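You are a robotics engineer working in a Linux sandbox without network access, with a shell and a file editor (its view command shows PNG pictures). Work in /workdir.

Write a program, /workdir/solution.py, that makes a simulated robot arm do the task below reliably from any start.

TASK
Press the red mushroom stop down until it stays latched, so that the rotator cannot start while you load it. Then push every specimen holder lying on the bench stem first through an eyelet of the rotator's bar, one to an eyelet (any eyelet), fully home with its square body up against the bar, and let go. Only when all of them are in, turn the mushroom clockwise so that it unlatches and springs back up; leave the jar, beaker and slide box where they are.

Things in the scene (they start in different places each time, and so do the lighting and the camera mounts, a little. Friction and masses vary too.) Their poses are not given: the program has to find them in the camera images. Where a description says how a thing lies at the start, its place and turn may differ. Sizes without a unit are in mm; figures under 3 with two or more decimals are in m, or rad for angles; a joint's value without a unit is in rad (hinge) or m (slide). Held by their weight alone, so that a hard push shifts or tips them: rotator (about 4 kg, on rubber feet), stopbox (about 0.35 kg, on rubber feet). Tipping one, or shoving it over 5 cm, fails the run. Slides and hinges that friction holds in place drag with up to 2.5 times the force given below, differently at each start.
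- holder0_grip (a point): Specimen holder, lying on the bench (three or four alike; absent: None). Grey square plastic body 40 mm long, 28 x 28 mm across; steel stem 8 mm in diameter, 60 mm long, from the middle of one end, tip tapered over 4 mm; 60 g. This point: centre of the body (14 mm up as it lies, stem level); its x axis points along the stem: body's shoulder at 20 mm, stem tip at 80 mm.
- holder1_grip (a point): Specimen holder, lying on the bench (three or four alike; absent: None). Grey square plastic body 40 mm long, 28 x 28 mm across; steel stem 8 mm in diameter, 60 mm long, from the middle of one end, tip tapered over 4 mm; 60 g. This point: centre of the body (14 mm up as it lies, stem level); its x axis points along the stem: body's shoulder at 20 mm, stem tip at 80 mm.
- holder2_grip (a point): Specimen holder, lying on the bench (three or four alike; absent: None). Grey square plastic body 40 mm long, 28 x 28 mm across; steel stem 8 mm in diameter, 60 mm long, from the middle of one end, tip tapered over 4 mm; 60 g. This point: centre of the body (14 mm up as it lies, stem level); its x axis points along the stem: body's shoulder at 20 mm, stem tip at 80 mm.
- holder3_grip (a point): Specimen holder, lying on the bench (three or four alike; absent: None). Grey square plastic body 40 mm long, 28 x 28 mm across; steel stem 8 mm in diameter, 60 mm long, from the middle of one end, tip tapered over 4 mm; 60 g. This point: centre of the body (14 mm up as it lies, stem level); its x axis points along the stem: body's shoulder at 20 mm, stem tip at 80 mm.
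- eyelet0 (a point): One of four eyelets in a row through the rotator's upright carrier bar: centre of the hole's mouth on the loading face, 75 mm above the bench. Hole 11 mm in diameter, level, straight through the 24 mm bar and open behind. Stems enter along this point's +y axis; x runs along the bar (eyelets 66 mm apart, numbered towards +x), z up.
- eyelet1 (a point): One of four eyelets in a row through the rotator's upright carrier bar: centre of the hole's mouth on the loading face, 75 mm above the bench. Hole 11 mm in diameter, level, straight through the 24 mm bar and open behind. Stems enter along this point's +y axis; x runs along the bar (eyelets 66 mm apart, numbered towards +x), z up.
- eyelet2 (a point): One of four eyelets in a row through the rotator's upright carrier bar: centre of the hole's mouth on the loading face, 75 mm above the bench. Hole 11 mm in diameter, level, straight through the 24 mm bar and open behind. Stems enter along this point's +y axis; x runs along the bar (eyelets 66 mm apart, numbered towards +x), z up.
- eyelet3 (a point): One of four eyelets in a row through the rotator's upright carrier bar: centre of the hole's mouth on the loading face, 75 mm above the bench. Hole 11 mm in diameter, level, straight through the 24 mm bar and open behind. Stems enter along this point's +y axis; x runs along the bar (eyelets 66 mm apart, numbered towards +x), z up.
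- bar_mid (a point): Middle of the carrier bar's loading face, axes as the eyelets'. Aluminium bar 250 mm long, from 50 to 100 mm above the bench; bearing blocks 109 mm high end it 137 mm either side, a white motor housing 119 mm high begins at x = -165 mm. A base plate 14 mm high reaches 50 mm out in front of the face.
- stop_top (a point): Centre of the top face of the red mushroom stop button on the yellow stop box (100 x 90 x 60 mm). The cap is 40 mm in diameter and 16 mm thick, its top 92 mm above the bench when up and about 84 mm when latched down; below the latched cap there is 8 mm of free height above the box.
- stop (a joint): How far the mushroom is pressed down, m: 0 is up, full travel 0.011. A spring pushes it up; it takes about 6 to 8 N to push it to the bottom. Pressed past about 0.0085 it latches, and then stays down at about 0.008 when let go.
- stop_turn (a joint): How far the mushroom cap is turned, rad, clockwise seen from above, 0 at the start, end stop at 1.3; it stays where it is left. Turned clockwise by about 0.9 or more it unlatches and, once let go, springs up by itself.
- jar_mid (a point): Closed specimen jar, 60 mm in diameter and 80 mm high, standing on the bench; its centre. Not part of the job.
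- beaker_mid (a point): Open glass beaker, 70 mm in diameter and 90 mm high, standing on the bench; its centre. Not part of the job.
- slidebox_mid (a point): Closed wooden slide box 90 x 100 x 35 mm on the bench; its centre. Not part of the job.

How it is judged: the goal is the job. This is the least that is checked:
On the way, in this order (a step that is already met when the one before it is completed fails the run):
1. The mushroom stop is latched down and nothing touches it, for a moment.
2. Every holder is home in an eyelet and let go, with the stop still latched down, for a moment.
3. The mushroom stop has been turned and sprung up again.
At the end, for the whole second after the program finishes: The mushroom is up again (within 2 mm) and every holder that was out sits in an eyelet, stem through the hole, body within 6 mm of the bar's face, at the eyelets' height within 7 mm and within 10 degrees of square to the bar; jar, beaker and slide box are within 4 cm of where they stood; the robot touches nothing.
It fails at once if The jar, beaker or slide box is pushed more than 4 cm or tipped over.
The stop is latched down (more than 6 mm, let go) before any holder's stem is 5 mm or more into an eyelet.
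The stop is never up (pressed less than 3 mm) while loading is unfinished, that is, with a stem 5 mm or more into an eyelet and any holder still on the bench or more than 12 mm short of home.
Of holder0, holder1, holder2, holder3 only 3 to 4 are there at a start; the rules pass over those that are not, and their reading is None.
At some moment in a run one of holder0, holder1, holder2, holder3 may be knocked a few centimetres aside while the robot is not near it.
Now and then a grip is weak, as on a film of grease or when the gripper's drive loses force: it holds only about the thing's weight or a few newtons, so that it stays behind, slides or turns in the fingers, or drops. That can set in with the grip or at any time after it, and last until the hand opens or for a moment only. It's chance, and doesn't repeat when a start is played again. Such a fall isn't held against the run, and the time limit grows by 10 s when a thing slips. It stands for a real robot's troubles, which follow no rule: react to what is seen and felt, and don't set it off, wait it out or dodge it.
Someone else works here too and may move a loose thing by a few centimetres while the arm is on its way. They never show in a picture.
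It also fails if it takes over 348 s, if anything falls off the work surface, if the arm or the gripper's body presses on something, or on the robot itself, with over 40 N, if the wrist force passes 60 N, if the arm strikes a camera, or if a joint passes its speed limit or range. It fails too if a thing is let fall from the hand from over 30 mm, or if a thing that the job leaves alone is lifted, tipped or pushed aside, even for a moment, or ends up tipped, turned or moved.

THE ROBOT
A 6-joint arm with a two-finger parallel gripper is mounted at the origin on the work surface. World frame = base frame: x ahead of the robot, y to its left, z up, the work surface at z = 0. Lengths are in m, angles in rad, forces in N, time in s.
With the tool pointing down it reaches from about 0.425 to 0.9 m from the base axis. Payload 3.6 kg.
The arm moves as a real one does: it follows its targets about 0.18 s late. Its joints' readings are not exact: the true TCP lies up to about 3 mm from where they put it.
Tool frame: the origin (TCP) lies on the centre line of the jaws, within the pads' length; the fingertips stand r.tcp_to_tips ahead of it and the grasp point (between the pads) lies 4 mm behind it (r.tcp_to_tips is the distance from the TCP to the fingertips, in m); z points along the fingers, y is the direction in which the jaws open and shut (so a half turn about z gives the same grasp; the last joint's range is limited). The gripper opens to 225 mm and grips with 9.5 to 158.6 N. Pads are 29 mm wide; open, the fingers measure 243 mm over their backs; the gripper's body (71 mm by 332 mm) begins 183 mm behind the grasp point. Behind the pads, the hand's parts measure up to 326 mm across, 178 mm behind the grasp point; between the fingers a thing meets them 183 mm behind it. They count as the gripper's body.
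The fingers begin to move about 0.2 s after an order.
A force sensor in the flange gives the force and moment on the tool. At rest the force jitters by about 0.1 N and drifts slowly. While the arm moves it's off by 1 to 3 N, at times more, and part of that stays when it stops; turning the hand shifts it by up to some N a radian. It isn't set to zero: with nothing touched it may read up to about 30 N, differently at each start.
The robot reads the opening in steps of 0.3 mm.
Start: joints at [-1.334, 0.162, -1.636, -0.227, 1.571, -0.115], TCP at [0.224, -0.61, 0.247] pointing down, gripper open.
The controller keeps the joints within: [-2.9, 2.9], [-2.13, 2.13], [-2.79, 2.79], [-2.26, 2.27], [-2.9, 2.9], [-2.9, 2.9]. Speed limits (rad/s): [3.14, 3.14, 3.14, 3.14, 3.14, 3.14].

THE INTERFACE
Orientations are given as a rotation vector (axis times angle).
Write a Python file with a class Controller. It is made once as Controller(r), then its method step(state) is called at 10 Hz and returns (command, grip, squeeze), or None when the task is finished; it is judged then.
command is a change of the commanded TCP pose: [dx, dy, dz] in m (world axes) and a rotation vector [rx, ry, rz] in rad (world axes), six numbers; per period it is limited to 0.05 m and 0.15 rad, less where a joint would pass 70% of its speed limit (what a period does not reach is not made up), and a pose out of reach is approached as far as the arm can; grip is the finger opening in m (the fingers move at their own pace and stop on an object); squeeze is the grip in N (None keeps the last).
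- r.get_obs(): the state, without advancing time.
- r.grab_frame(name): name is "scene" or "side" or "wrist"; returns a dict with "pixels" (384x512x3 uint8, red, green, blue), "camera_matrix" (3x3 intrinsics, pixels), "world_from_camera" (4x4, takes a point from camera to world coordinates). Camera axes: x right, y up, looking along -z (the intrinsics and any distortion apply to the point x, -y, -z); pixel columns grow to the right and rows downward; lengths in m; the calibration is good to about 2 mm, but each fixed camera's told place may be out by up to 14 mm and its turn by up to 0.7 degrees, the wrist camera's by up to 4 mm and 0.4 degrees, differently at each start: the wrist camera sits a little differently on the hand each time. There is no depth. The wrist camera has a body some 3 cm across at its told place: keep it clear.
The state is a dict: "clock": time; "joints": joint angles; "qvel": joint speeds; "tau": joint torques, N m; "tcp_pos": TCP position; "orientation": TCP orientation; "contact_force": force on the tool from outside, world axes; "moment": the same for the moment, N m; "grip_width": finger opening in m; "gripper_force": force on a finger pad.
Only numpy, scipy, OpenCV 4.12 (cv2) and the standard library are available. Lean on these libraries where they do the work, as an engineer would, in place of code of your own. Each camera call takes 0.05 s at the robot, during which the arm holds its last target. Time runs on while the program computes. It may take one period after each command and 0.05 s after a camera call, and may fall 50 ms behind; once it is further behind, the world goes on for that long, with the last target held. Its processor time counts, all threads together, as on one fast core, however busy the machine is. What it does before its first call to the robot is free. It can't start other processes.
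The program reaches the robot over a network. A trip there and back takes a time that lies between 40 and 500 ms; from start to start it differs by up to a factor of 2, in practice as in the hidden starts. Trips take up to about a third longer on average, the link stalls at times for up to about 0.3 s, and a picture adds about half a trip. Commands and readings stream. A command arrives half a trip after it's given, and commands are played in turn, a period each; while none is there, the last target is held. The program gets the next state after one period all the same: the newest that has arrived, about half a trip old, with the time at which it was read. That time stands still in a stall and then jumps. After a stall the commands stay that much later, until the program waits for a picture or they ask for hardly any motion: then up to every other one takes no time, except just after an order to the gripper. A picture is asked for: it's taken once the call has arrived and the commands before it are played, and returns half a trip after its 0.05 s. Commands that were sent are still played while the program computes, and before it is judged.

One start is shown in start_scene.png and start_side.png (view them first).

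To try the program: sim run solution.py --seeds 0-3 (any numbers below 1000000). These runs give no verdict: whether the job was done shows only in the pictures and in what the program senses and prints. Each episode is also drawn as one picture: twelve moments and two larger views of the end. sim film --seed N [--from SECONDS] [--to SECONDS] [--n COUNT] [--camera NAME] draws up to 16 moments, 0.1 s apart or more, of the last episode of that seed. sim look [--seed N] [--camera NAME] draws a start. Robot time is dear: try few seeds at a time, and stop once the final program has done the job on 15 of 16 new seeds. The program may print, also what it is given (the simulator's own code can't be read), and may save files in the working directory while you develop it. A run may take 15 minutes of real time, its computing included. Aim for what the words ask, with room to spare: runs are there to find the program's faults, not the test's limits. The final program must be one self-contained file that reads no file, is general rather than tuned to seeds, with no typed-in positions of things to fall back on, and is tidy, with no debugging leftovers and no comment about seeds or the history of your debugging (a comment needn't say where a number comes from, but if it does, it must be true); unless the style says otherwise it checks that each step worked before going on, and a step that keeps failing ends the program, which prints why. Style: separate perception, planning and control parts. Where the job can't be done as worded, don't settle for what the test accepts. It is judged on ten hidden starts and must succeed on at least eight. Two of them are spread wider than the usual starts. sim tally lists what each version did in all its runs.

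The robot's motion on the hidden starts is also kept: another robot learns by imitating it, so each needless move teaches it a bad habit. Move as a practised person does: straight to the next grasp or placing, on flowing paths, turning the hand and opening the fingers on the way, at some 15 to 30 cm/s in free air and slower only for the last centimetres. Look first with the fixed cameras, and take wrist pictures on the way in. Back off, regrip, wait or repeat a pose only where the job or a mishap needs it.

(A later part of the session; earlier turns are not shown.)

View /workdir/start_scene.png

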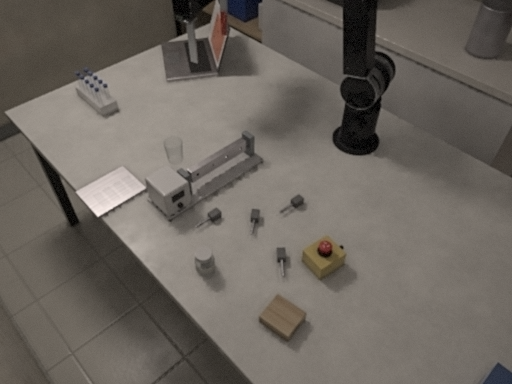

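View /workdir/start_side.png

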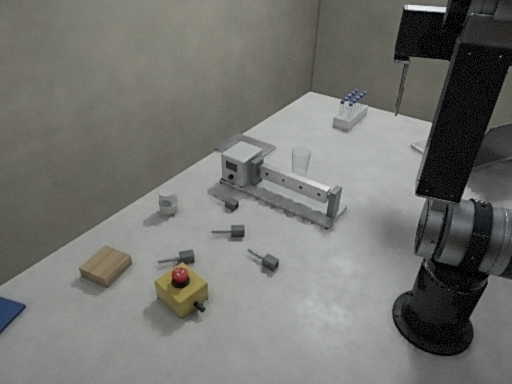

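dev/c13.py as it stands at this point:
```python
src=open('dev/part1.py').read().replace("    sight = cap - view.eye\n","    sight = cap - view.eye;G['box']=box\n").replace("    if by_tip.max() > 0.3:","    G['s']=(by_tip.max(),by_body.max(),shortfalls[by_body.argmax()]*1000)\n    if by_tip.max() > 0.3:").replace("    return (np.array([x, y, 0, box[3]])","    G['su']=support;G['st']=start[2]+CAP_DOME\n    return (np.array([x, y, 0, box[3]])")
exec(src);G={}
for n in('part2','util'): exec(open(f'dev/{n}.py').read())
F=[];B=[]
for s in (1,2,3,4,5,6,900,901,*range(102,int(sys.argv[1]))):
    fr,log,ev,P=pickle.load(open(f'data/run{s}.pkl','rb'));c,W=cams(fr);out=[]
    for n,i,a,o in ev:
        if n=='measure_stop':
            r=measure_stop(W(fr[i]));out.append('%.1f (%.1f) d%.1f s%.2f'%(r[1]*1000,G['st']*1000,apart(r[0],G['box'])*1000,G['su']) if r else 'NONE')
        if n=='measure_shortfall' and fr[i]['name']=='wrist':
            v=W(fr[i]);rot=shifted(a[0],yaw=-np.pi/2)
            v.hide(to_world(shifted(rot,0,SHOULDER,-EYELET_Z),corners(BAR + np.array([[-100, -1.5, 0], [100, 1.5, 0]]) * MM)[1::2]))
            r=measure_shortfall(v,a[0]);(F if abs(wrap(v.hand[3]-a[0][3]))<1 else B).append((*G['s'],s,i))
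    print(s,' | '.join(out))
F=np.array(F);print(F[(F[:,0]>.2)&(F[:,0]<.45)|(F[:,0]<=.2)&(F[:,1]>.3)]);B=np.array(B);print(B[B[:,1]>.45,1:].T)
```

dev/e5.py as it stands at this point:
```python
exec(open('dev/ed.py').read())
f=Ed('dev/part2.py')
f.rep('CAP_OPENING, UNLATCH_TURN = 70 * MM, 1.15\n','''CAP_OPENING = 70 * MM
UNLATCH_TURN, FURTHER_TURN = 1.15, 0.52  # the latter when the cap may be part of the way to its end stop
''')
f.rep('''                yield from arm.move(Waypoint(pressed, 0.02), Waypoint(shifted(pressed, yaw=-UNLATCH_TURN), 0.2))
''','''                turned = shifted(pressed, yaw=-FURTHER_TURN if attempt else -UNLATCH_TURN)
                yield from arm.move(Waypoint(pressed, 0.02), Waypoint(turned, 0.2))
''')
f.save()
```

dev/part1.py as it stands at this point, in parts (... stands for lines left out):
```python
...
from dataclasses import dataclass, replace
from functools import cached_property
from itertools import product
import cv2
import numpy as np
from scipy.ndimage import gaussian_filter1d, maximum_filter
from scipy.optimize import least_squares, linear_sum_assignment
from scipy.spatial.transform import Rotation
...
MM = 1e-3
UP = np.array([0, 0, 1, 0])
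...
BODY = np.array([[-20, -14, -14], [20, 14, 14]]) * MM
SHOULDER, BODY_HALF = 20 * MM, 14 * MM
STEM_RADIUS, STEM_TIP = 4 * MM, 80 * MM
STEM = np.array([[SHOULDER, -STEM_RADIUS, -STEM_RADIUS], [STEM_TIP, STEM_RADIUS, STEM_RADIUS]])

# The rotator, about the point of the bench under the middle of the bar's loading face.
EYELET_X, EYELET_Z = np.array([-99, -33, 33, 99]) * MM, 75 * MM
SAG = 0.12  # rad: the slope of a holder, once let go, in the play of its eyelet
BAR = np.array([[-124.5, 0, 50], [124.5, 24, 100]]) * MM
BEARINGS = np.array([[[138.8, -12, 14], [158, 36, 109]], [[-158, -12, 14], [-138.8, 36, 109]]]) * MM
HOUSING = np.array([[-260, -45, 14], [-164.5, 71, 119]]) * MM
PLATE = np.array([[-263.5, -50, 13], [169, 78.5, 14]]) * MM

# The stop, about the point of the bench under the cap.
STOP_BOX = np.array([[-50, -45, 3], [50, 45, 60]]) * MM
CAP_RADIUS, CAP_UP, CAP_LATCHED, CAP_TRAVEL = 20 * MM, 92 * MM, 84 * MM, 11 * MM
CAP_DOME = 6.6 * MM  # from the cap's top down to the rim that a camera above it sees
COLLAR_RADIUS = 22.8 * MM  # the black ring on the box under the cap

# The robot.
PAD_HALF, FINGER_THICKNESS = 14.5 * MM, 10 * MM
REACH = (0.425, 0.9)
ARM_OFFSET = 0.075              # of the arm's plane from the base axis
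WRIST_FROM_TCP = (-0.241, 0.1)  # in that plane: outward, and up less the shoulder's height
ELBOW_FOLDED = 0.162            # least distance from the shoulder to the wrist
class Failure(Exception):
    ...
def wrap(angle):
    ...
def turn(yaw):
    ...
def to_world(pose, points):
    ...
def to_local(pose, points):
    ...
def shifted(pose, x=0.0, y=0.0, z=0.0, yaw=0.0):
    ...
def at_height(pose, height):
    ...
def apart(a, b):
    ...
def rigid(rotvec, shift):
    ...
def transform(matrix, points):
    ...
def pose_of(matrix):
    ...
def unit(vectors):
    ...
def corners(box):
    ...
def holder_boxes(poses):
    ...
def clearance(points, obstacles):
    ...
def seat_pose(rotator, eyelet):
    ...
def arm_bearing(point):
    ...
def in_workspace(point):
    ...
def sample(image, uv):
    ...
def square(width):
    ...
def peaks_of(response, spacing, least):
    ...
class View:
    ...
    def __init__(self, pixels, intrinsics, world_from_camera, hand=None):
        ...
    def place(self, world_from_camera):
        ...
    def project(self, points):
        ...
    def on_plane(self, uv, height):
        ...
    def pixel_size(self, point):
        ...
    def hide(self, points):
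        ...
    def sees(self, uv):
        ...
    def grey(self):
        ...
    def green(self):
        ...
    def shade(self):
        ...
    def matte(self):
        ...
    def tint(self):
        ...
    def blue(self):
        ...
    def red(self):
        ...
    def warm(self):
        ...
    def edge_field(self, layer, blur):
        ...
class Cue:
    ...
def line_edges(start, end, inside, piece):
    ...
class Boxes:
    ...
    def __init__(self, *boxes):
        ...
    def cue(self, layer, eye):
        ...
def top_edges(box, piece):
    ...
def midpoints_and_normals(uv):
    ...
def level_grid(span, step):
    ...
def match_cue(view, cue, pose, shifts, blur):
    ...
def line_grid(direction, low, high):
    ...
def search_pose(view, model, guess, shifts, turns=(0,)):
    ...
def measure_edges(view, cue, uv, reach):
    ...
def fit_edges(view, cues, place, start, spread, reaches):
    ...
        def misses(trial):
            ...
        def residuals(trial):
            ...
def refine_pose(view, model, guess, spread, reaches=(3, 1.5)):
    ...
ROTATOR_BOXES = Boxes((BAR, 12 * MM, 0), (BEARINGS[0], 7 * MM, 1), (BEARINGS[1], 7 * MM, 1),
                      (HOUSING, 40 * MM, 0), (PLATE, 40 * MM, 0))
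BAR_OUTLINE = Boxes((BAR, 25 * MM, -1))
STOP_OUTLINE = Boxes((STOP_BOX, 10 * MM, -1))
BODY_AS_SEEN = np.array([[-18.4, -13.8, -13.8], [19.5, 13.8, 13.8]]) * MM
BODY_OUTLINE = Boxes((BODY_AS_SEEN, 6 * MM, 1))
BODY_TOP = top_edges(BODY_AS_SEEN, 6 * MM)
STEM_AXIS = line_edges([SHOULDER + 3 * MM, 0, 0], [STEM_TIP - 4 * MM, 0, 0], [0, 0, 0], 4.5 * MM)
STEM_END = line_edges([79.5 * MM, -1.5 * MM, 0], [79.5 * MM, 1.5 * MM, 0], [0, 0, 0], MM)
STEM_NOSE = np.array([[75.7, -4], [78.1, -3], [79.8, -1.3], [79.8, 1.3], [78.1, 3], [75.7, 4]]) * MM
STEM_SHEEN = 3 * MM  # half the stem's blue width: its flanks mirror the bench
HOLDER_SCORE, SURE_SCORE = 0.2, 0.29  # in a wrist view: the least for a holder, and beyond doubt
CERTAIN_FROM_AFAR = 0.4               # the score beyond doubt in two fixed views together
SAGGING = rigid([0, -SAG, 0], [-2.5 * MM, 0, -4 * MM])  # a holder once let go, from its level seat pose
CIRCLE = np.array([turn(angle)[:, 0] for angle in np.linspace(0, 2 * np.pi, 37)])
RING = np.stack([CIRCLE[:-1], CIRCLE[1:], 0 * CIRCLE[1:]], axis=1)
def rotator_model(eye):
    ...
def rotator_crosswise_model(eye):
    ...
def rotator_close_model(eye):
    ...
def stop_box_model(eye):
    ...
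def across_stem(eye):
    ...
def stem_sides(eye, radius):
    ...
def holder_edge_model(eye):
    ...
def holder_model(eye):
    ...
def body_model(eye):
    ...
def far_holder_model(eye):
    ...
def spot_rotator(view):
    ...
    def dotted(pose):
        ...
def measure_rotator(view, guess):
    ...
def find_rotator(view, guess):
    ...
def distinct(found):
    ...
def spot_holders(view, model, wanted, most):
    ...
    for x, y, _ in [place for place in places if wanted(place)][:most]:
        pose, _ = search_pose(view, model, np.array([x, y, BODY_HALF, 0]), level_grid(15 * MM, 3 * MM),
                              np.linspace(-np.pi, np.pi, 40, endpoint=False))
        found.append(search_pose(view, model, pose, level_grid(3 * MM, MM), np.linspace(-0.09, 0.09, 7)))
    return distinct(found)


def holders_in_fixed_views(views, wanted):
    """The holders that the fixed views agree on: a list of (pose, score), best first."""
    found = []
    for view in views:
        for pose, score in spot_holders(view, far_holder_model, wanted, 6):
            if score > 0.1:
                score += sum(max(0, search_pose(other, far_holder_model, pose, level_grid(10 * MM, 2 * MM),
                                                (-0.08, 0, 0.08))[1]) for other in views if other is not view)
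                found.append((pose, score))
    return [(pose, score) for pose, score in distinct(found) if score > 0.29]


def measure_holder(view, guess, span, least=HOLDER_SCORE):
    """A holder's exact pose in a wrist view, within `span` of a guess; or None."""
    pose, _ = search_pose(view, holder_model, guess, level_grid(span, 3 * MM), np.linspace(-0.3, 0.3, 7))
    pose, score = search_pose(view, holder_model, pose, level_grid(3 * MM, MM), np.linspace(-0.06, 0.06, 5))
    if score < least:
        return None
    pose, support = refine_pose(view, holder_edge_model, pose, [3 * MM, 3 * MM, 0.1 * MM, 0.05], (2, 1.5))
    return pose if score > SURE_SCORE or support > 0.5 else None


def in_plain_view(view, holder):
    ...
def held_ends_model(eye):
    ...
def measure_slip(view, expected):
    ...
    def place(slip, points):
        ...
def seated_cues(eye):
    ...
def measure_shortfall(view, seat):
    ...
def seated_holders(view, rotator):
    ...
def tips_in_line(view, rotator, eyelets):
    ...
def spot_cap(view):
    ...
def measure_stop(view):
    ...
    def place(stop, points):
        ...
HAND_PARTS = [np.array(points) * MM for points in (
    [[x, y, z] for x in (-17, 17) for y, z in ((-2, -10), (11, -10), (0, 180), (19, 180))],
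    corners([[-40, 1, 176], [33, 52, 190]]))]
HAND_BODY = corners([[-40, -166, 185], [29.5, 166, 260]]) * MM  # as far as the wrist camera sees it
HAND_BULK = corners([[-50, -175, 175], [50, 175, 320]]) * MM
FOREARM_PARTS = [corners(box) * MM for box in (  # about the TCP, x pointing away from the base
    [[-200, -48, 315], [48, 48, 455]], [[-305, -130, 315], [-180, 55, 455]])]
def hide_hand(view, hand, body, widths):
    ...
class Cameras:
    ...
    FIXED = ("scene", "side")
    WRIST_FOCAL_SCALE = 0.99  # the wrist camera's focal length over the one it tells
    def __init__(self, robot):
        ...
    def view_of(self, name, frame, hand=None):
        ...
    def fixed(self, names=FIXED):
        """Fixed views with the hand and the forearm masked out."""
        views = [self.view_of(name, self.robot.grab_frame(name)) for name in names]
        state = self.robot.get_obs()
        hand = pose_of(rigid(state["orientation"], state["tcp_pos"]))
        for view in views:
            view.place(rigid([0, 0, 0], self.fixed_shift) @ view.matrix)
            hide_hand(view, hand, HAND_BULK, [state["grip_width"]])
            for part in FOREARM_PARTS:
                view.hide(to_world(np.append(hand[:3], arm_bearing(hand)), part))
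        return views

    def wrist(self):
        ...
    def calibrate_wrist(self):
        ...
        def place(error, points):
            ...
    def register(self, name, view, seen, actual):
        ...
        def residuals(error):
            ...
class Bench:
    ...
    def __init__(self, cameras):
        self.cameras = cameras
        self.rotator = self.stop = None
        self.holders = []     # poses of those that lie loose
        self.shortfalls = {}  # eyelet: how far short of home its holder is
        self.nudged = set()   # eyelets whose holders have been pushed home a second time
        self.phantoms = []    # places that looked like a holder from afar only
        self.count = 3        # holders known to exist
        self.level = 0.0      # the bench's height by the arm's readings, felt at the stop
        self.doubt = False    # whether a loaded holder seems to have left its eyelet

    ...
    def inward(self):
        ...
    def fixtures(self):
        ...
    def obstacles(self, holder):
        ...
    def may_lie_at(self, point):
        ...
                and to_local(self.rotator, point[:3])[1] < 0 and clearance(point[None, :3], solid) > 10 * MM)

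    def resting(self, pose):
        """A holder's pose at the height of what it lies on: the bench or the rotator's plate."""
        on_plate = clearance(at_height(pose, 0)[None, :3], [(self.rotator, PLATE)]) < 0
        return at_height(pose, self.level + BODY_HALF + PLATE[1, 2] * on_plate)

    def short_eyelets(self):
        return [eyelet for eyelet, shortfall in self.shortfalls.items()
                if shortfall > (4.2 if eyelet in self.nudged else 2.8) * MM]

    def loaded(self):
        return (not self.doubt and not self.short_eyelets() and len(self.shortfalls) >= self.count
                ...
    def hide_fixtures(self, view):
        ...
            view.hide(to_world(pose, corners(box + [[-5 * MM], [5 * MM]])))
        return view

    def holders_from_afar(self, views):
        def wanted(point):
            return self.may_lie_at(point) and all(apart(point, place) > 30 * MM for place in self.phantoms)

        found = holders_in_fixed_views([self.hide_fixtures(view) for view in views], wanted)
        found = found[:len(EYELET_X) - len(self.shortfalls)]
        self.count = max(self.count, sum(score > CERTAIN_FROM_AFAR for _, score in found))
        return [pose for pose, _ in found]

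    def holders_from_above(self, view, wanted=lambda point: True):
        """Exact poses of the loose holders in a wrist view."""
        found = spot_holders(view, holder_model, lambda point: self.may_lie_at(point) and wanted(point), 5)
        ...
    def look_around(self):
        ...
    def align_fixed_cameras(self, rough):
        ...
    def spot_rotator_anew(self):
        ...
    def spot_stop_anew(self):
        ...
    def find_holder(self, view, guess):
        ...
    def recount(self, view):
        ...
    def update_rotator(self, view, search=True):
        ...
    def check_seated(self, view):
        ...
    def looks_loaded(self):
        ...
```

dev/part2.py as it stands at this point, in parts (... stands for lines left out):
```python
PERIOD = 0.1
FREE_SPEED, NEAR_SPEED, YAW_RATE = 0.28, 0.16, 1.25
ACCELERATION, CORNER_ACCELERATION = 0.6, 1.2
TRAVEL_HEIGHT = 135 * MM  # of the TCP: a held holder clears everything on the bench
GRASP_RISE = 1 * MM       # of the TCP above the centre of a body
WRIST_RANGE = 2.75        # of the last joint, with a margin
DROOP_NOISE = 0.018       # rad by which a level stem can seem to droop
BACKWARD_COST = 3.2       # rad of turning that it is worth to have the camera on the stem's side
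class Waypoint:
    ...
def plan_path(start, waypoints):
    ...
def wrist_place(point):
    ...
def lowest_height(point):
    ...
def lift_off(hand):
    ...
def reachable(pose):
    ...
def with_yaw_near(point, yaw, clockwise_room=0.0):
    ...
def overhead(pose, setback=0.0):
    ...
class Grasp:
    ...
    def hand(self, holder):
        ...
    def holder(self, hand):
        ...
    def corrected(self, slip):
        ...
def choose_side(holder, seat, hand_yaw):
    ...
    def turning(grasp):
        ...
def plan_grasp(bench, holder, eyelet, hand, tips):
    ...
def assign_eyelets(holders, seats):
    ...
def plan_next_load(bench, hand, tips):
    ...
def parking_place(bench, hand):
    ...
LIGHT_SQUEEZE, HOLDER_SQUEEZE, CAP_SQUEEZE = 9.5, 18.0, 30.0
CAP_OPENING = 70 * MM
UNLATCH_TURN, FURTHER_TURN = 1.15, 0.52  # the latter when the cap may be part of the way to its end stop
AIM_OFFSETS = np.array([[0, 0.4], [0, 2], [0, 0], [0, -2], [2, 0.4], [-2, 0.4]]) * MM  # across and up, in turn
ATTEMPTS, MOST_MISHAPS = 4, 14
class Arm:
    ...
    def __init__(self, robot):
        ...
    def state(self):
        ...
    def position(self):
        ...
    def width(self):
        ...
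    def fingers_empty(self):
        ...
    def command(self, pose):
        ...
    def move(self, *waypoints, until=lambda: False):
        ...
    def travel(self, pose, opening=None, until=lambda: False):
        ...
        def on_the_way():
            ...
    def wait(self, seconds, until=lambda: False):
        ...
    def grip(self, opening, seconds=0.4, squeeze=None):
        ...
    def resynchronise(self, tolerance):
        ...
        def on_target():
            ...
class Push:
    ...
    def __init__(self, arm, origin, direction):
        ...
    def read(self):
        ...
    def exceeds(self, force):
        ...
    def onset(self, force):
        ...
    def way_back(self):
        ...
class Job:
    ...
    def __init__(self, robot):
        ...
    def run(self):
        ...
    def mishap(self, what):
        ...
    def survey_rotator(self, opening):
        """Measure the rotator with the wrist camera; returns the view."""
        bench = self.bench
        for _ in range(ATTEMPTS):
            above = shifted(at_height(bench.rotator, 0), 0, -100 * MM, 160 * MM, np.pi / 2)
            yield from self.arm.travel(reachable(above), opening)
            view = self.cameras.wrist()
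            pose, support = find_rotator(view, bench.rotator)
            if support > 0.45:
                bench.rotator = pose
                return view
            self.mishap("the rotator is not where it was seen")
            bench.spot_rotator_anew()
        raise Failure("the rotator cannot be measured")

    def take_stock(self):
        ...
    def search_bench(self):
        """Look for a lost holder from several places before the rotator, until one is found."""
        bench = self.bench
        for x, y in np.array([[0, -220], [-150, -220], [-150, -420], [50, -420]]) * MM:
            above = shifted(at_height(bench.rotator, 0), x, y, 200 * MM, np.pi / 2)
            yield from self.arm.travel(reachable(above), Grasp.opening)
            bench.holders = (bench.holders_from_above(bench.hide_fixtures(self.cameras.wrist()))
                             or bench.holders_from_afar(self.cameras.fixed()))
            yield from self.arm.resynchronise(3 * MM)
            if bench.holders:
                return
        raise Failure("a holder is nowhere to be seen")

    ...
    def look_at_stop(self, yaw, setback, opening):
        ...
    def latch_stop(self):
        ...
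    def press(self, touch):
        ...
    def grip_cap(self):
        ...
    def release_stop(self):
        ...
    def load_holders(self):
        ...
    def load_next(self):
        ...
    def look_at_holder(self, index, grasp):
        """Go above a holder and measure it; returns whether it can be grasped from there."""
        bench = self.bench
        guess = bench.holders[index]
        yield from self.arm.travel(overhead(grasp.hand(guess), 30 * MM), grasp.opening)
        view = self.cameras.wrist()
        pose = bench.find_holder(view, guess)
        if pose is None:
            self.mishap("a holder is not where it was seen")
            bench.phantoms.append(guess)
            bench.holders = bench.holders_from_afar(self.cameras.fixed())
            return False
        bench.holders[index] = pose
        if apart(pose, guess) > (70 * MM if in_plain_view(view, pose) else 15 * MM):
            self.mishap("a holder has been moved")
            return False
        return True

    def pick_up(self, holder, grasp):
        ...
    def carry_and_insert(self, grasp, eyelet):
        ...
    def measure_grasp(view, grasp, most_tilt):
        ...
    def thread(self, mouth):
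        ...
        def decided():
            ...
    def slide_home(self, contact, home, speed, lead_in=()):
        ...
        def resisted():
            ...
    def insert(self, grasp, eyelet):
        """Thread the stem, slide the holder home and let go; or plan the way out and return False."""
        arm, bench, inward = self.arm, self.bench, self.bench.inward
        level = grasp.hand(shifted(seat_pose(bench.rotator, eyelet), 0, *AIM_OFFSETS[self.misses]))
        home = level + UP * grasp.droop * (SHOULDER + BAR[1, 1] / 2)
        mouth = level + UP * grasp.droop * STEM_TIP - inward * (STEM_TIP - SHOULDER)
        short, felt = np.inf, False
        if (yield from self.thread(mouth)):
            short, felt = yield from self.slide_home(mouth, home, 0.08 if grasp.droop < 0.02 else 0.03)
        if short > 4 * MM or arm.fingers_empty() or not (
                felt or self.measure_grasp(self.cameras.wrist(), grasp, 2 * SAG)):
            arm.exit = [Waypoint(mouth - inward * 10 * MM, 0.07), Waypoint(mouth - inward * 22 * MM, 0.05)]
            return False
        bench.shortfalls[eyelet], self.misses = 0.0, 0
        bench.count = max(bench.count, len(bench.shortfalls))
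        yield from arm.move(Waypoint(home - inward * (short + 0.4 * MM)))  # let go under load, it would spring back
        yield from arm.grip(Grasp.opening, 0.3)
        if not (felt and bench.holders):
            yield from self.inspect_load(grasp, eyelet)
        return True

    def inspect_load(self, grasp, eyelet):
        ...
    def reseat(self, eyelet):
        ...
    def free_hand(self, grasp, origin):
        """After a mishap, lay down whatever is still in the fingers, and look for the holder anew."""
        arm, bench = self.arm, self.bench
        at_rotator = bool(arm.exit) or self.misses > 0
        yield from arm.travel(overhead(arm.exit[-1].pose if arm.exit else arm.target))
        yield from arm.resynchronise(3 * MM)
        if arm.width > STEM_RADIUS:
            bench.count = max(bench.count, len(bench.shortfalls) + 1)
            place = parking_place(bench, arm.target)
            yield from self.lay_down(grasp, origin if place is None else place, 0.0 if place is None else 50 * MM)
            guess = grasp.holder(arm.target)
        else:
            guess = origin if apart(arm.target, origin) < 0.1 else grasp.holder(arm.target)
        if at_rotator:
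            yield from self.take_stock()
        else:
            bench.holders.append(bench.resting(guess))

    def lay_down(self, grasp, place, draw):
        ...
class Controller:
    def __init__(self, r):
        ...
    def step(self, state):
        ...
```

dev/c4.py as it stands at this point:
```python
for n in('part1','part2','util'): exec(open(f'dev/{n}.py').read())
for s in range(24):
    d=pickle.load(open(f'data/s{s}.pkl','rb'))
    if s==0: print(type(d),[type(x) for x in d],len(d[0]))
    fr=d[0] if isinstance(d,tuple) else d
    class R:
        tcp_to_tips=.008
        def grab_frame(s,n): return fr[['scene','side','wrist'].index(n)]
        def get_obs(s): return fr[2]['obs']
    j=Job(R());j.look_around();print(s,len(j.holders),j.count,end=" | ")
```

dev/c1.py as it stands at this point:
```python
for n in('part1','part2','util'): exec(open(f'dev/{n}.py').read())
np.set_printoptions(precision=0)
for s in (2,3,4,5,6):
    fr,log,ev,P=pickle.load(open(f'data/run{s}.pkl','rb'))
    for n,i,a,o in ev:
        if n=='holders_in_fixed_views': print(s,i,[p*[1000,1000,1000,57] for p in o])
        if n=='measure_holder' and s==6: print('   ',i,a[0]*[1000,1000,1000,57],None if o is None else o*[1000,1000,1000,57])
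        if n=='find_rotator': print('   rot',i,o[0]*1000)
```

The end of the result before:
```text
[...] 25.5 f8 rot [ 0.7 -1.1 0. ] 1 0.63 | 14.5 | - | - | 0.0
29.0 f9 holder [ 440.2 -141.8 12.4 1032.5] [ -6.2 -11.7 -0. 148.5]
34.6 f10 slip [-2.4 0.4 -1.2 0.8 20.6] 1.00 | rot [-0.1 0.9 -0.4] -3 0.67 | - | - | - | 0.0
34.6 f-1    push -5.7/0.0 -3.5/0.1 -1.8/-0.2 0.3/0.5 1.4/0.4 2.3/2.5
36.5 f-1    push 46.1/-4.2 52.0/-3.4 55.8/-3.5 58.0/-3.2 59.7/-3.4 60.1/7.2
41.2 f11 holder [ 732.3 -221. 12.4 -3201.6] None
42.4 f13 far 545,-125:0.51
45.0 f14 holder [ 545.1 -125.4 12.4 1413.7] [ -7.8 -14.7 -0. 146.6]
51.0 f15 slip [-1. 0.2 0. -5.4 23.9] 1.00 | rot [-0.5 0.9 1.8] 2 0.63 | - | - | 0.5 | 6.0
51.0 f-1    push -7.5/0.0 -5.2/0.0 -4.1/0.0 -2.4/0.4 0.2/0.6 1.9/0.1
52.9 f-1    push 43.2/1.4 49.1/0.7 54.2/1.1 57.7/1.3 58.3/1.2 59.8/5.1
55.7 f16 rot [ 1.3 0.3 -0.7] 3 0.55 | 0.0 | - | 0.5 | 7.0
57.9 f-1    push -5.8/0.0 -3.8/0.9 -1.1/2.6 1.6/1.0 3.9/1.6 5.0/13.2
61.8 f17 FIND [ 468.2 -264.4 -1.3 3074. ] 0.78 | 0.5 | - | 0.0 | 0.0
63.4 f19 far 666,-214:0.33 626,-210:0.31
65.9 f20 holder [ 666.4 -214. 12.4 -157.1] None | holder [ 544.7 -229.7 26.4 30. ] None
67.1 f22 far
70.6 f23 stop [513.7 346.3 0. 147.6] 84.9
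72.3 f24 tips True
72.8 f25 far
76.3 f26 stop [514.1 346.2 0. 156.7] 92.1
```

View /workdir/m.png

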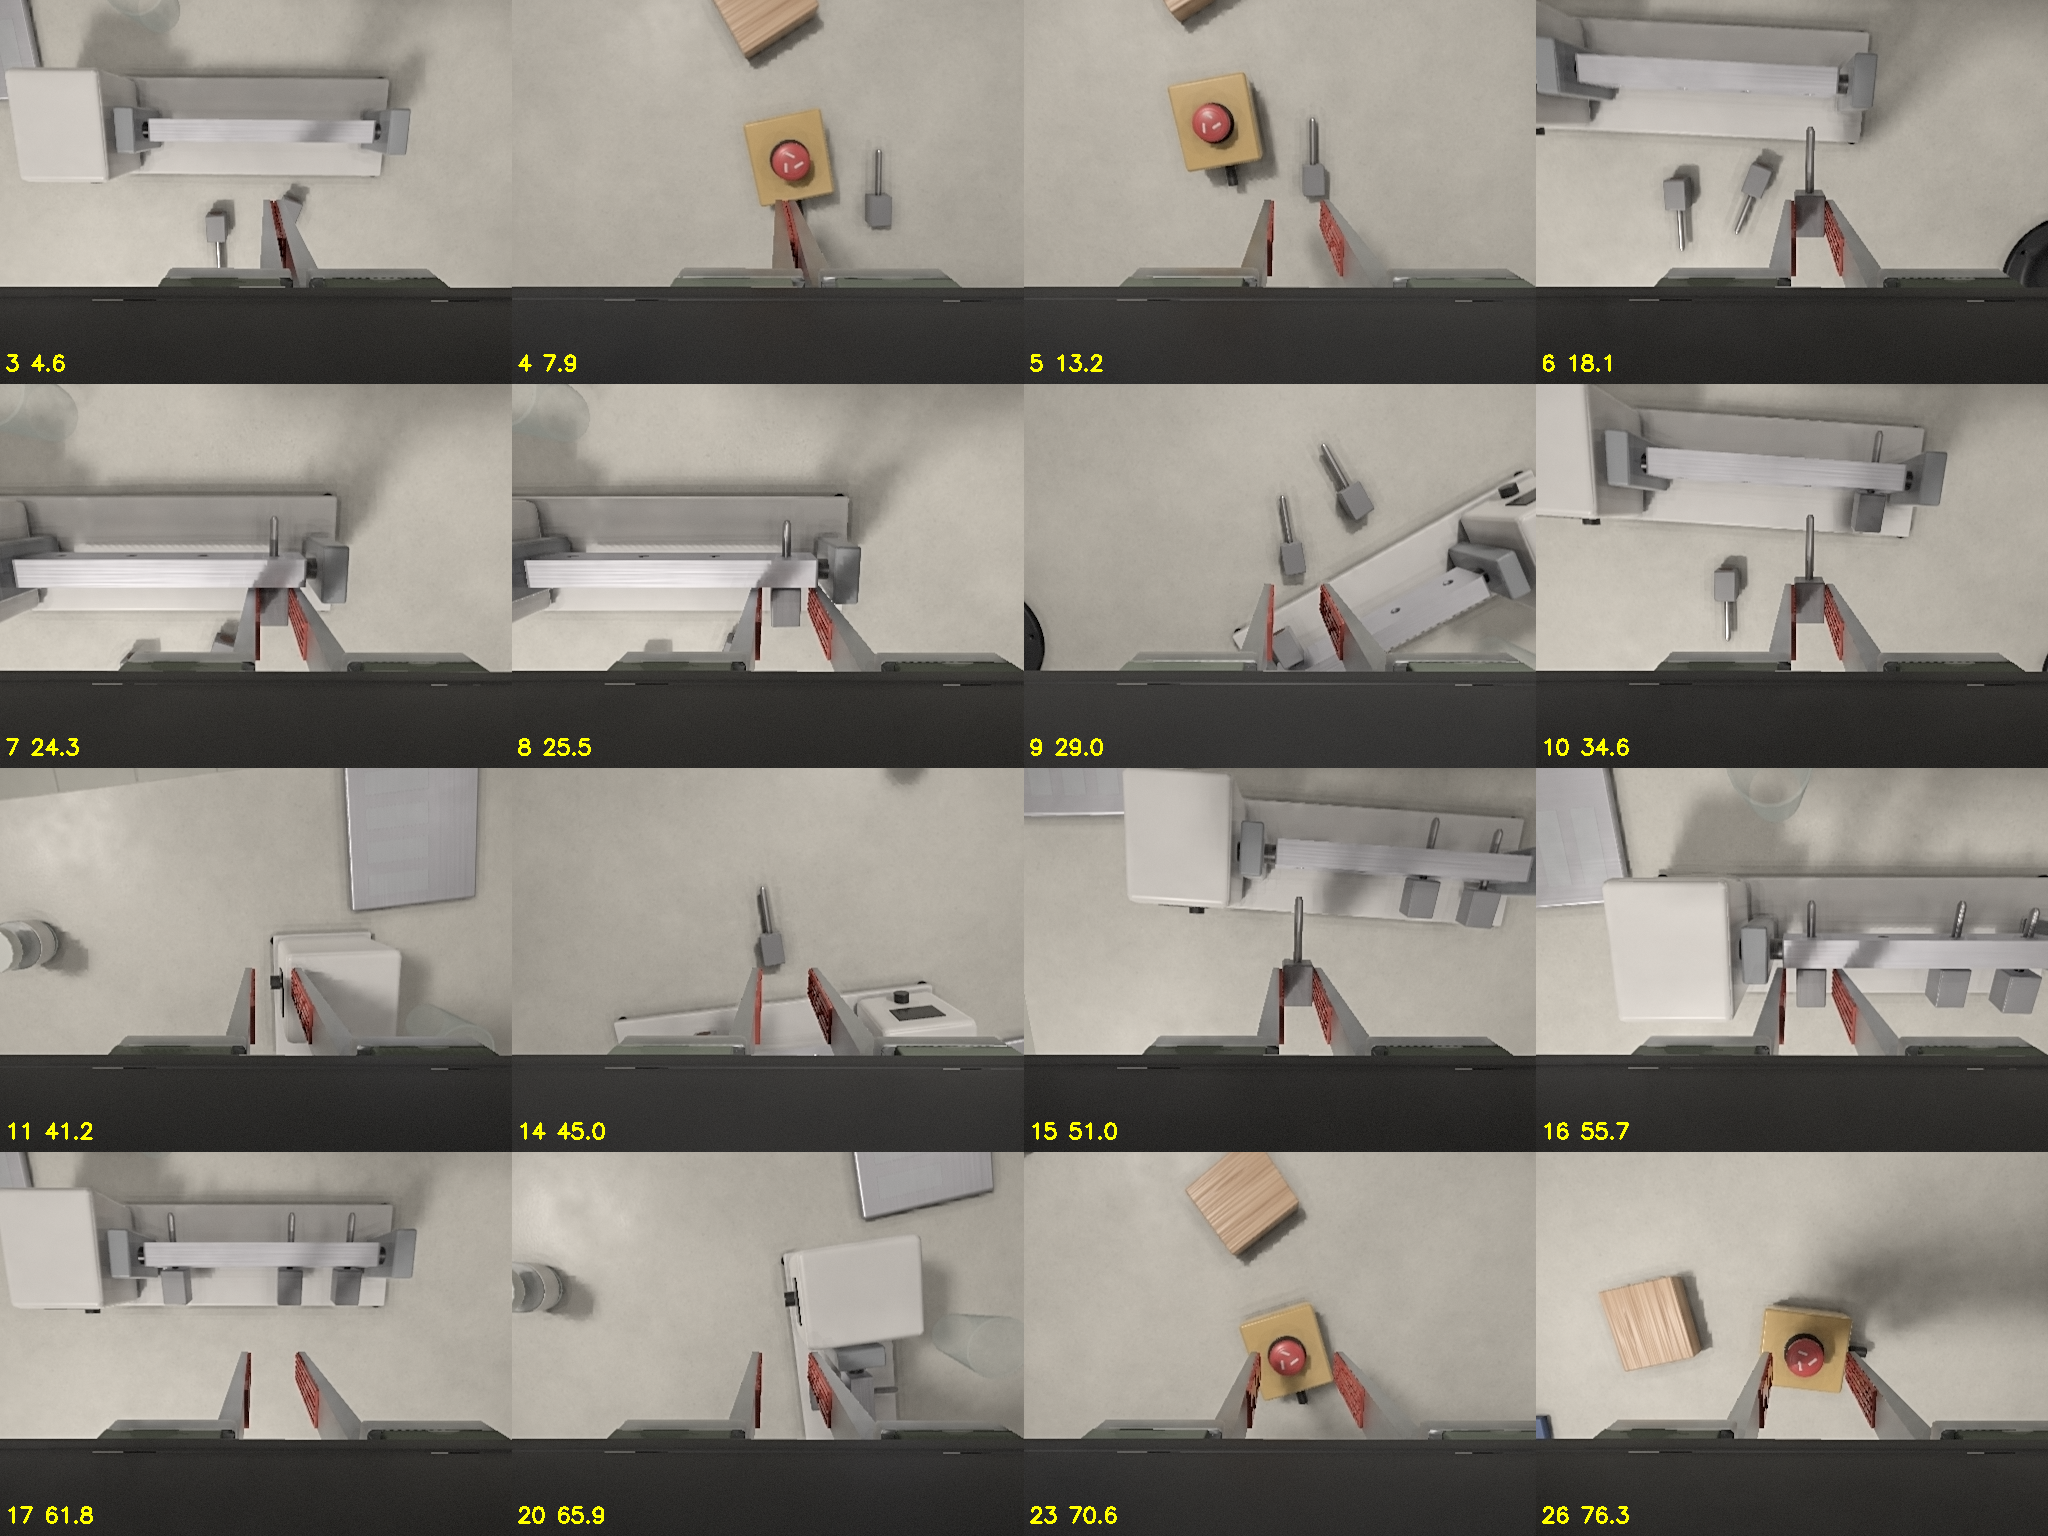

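```bash
cd /workdir && cat > dev/e11.py <<'E'
exec(open('dev/ed.py').read())
e=Ed('dev/part1.py');f=Ed('dev/part2.py')
e.rep('''78.5, 14]]) * MM
''','''78.5, 14]]) * MM
PLATE_FRONT = np.array([[-270, -56, 0], [175, -46, 15]]) * MM  # from afar its dark edge looks like a stem
''')
e.rep('''        found = holders_in_fixed_views([self.hide_fixtures(view) for view in views], wanted)
        found = found[:len(EYELET_X) - len(self.shortfalls)]
''','''        for view in views:
            self.hide_fixtures(view).hide(to_world(self.rotator, corners(PLATE_FRONT)))
        found = holders_in_fixed_views(views, wanted)[:len(EYELET_X) - len(self.shortfalls)]
''')
e.rep('''        self.count = 3        # holders known to exist
''','''        self.count = 3        # holders believed to exist
        self.proven = 3       # holders certain to exist: the fewest there can be, or as many as were held
''')
e.rep('''    def short_eyelets(self):''','''    def note_holder_in_hand(self):
        self.proven = max(self.proven, len(self.shortfalls) + 1)
        self.count = max(self.count, self.proven)

    def short_eyelets(self):''')
f.rep('''        bench.count = max(bench.count, len(bench.shortfalls))
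''','')
f.rep('''            bench.count = max(bench.count, len(bench.shortfalls) + 1)
''','')
f.rep('''            view = self.cameras.wrist()
            held =''','''            bench.note_holder_in_hand()
            view = self.cameras.wrist()
            held =''')
f.rep('''        raise Failure("a holder is nowhere to be seen")
''','''        if len(bench.shortfalls) < bench.proven:
            raise Failure("a holder is nowhere to be seen")
        bench.count = bench.proven
''')
e.save();f.save()
E
python3 dev/e11.py; sed -n '/def carry_and_insert/,/held =/p' dev/part2.py; cat > dev/c4.py <<'E'
for n in('part1','part2','util'): exec(open(f'dev/{n}.py').read())
src=open('dev/part1.py').read();i=src.index('def holders_in_fixed_views');exec(src[i:src.index('def measure_holder')].replace('0.29]','0.18]').replace('def holders_in_fixed_views','def hv'))
def holders_in_fixed_views(*a):
    r=hv(*a);print([round(float(x[1]),2) for x in r],end=' ');return [x for x in r if x[1]>.29]
for p in [f's{s}' for s in range(24)]+[f'run{s}' for s in (*range(100,108),202,203,301,303)]:
    d=pickle.load(open(f'data/{p}.pkl','rb'));fr=d[0] if isinstance(d,tuple) else d
    class R:
        tcp_to_tips=.008
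        def grab_frame(s,n): return fr[['scene','side','wrist'].index(n)]
        def get_obs(s): return fr[2]['obs']
    print(p,end=' ');j=Bench(Cameras(R()));j.look_around();print(j.count,end=' | ')
print()
for s in (1,2,4,6,102,103,104,105,106,107,202,203,301,303):
    fr,log,ev,P=pickle.load(open(f'data/run{s}.pkl','rb'));out=[]
    T=np.array([st['clock'] for st,o in log]);X=np.array([st['tcp_pos'] for st,o in log]);F=np.array([st['contact_force'] for st,o in log])
    for t,o,d,h in P:
        if abs(d[2])<.1 and h[-1][0]>.05 and h[0][0]<.01:
            k=(T>t-2)&(T<t+2);dep=(X-o)@d;a=np.cross(d,[0,0,1]);f=F[k&(dep>.012)&(dep<.057)].mean(0)-F[k&(dep>-.006)&(dep<0)].mean(0)
            yaw=pose_of(rigid(log[np.argmax(k)+20][0]['orientation'],[0,0,0]))[3]
            out.append('%s %4.1f %4.1f'%('FB'[int(yaw>0)],f@a,f[2]))
    print(s,' | '.join(out))
E
python3 dev/c4.py
```

```text
    def carry_and_insert(self, grasp, eyelet):
        """Carry the held holder to an eyelet, push it home and let go; returns whether that worked."""
        arm, bench = self.arm, self.bench
        for _ in range(1 if grasp.backward else 2):  # held backward, a drooping stem can't be seen
            before = grasp.hand(shifted(seat_pose(bench.rotator, eyelet), x=-82 * MM))
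            if not (yield from arm.travel(overhead(before), until=arm.fingers_empty)):
                self.mishap("the holder slipped out of the fingers")
                return False
            bench.note_holder_in_hand()
            view = self.cameras.wrist()
            held = self.measure_grasp(view, grasp, SAG - 0.02)
s0 [0.66, 0.66, 0.61] 3 | s1 [0.76, 0.76, 0.72, 0.6] 4 | s2 [0.48, 0.47, 0.47, 0.43] 4 | s3 [0.72, 0.68, 0.65, 0.56] 4 | s4 [0.79, 0.75, 0.57] 3 | s5 [0.72, 0.67, 0.63, 0.51] 4 | s6 [0.74, 0.7, 0.68, 0.51] 4 | s7 [0.73, 0.71, 0.65, 0.54] 4 | s8 [0.75, 0.75, 0.65] 3 | s9 [0.69, 0.68, 0.58, 0.49] 4 | s10 [0.76, 0.71, 0.62, 0.19] 3 | s11 [0.74, 0.73, 0.7, 0.54] 4 | s12 [0.6, 0.55, 0.52, 0.52] 4 | s13 [0.63, 0.57, 0.54, 0.54] 4 | s14 [0.62, 0.58, 0.55] 3 | s15 [0.56, 0.54, 0.51, 0.46] 4 | s16 [0.69, 0.63, 0.58] 3 | s17 [0.81, 0.77, 0.69, 0.66, 0.28] 4 | s18 [0.79, 0.74, 0.54] 3 | s19 [0.59, 0.58, 0.54, 0.47] 4 | s20 [0.75, 0.68, 0.66, 0.63] 4 | s21 [0.59, 0.54, 0.53, 0.5] 4 | s22 [0.64, 0.64, 0.61, 0.6] 4 | s23 [0.8, 0.69, 0.61, 0.23] 3 | run100 [0.76, 0.7, 0.67, 0.56] 4 | run101 [0.83, 0.76, 0.74, 0.69] 4 | run102 [0.71, 0.66, 0.58, 0.52] 4 | run103 [0.57, 0.47, 0.38] 3 | run104 [0.71, 0.67, 0.65, 0.46] 4 | run105 [0.57, 0.52, 0.4] 3 | run106 [0.85, 0.61, 0.59] 3 | run107 [0.76, 0.75, 0.65, 0.61] 4 | run202 [0.72, 0.7, 0.69, 0.65] 4 | run203 [0.9, 0.83, 0.83, 0.8] 4 | run301 [0.78, 0.67, 0.62, 0.21] 3 | run303 [0.7, 0.66, 0.52, 0.2] 3 | 
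1 F -0.4 -0.3 | F  0.8 -0.6 | B  3.8 -2.3 | B  6.5 -3.6
2 F  1.8 -2.8 | F  4.6 -5.5 | F -0.5 -0.2 | F -4.4  0.2
4 F  0.2 -0.4 | B  3.5 -1.5 | F  1.6 -0.7
6 F  6.0 -4.3 | F  7.3 -3.0 | F  5.3 -4.0 | F  1.7 -2.2
102 B  0.5  0.1 | F  0.1 -0.2 | B  2.0 -4.1 | F  1.2 -0.6
103 F  0.0  1.0 | F  1.9 -3.1 | F  2.3 -3.7
104 B  0.2 -0.5 | F -5.0 -2.7 | F  1.4 -2.6 | F  2.4 -2.1
105 B  3.7 -1.9 | B  0.0 -0.1 | B  1.9 -1.5
106 F  0.2 -1.2 | B  2.6 -3.9 | F  1.8 -2.6
107 B  1.8 -1.0 | B  2.4 -2.7 | B  4.3 -3.1 | F  2.2 -1.7
202 B  0.1 -0.1 | B -0.2 -0.1 | B  4.0 -2.5 | B  0.4 -0.2
203 F  1.2 -5.7 | F  2.0 -1.0 | B  1.6 -3.5 | B  2.0 -2.4
301 F  0.5 -1.3 | F  2.3 -4.8 | F  0.6 -3.3
303 F  0.4 -0.0 | F  0.7 -0.4 | F  3.6 -4.0
```

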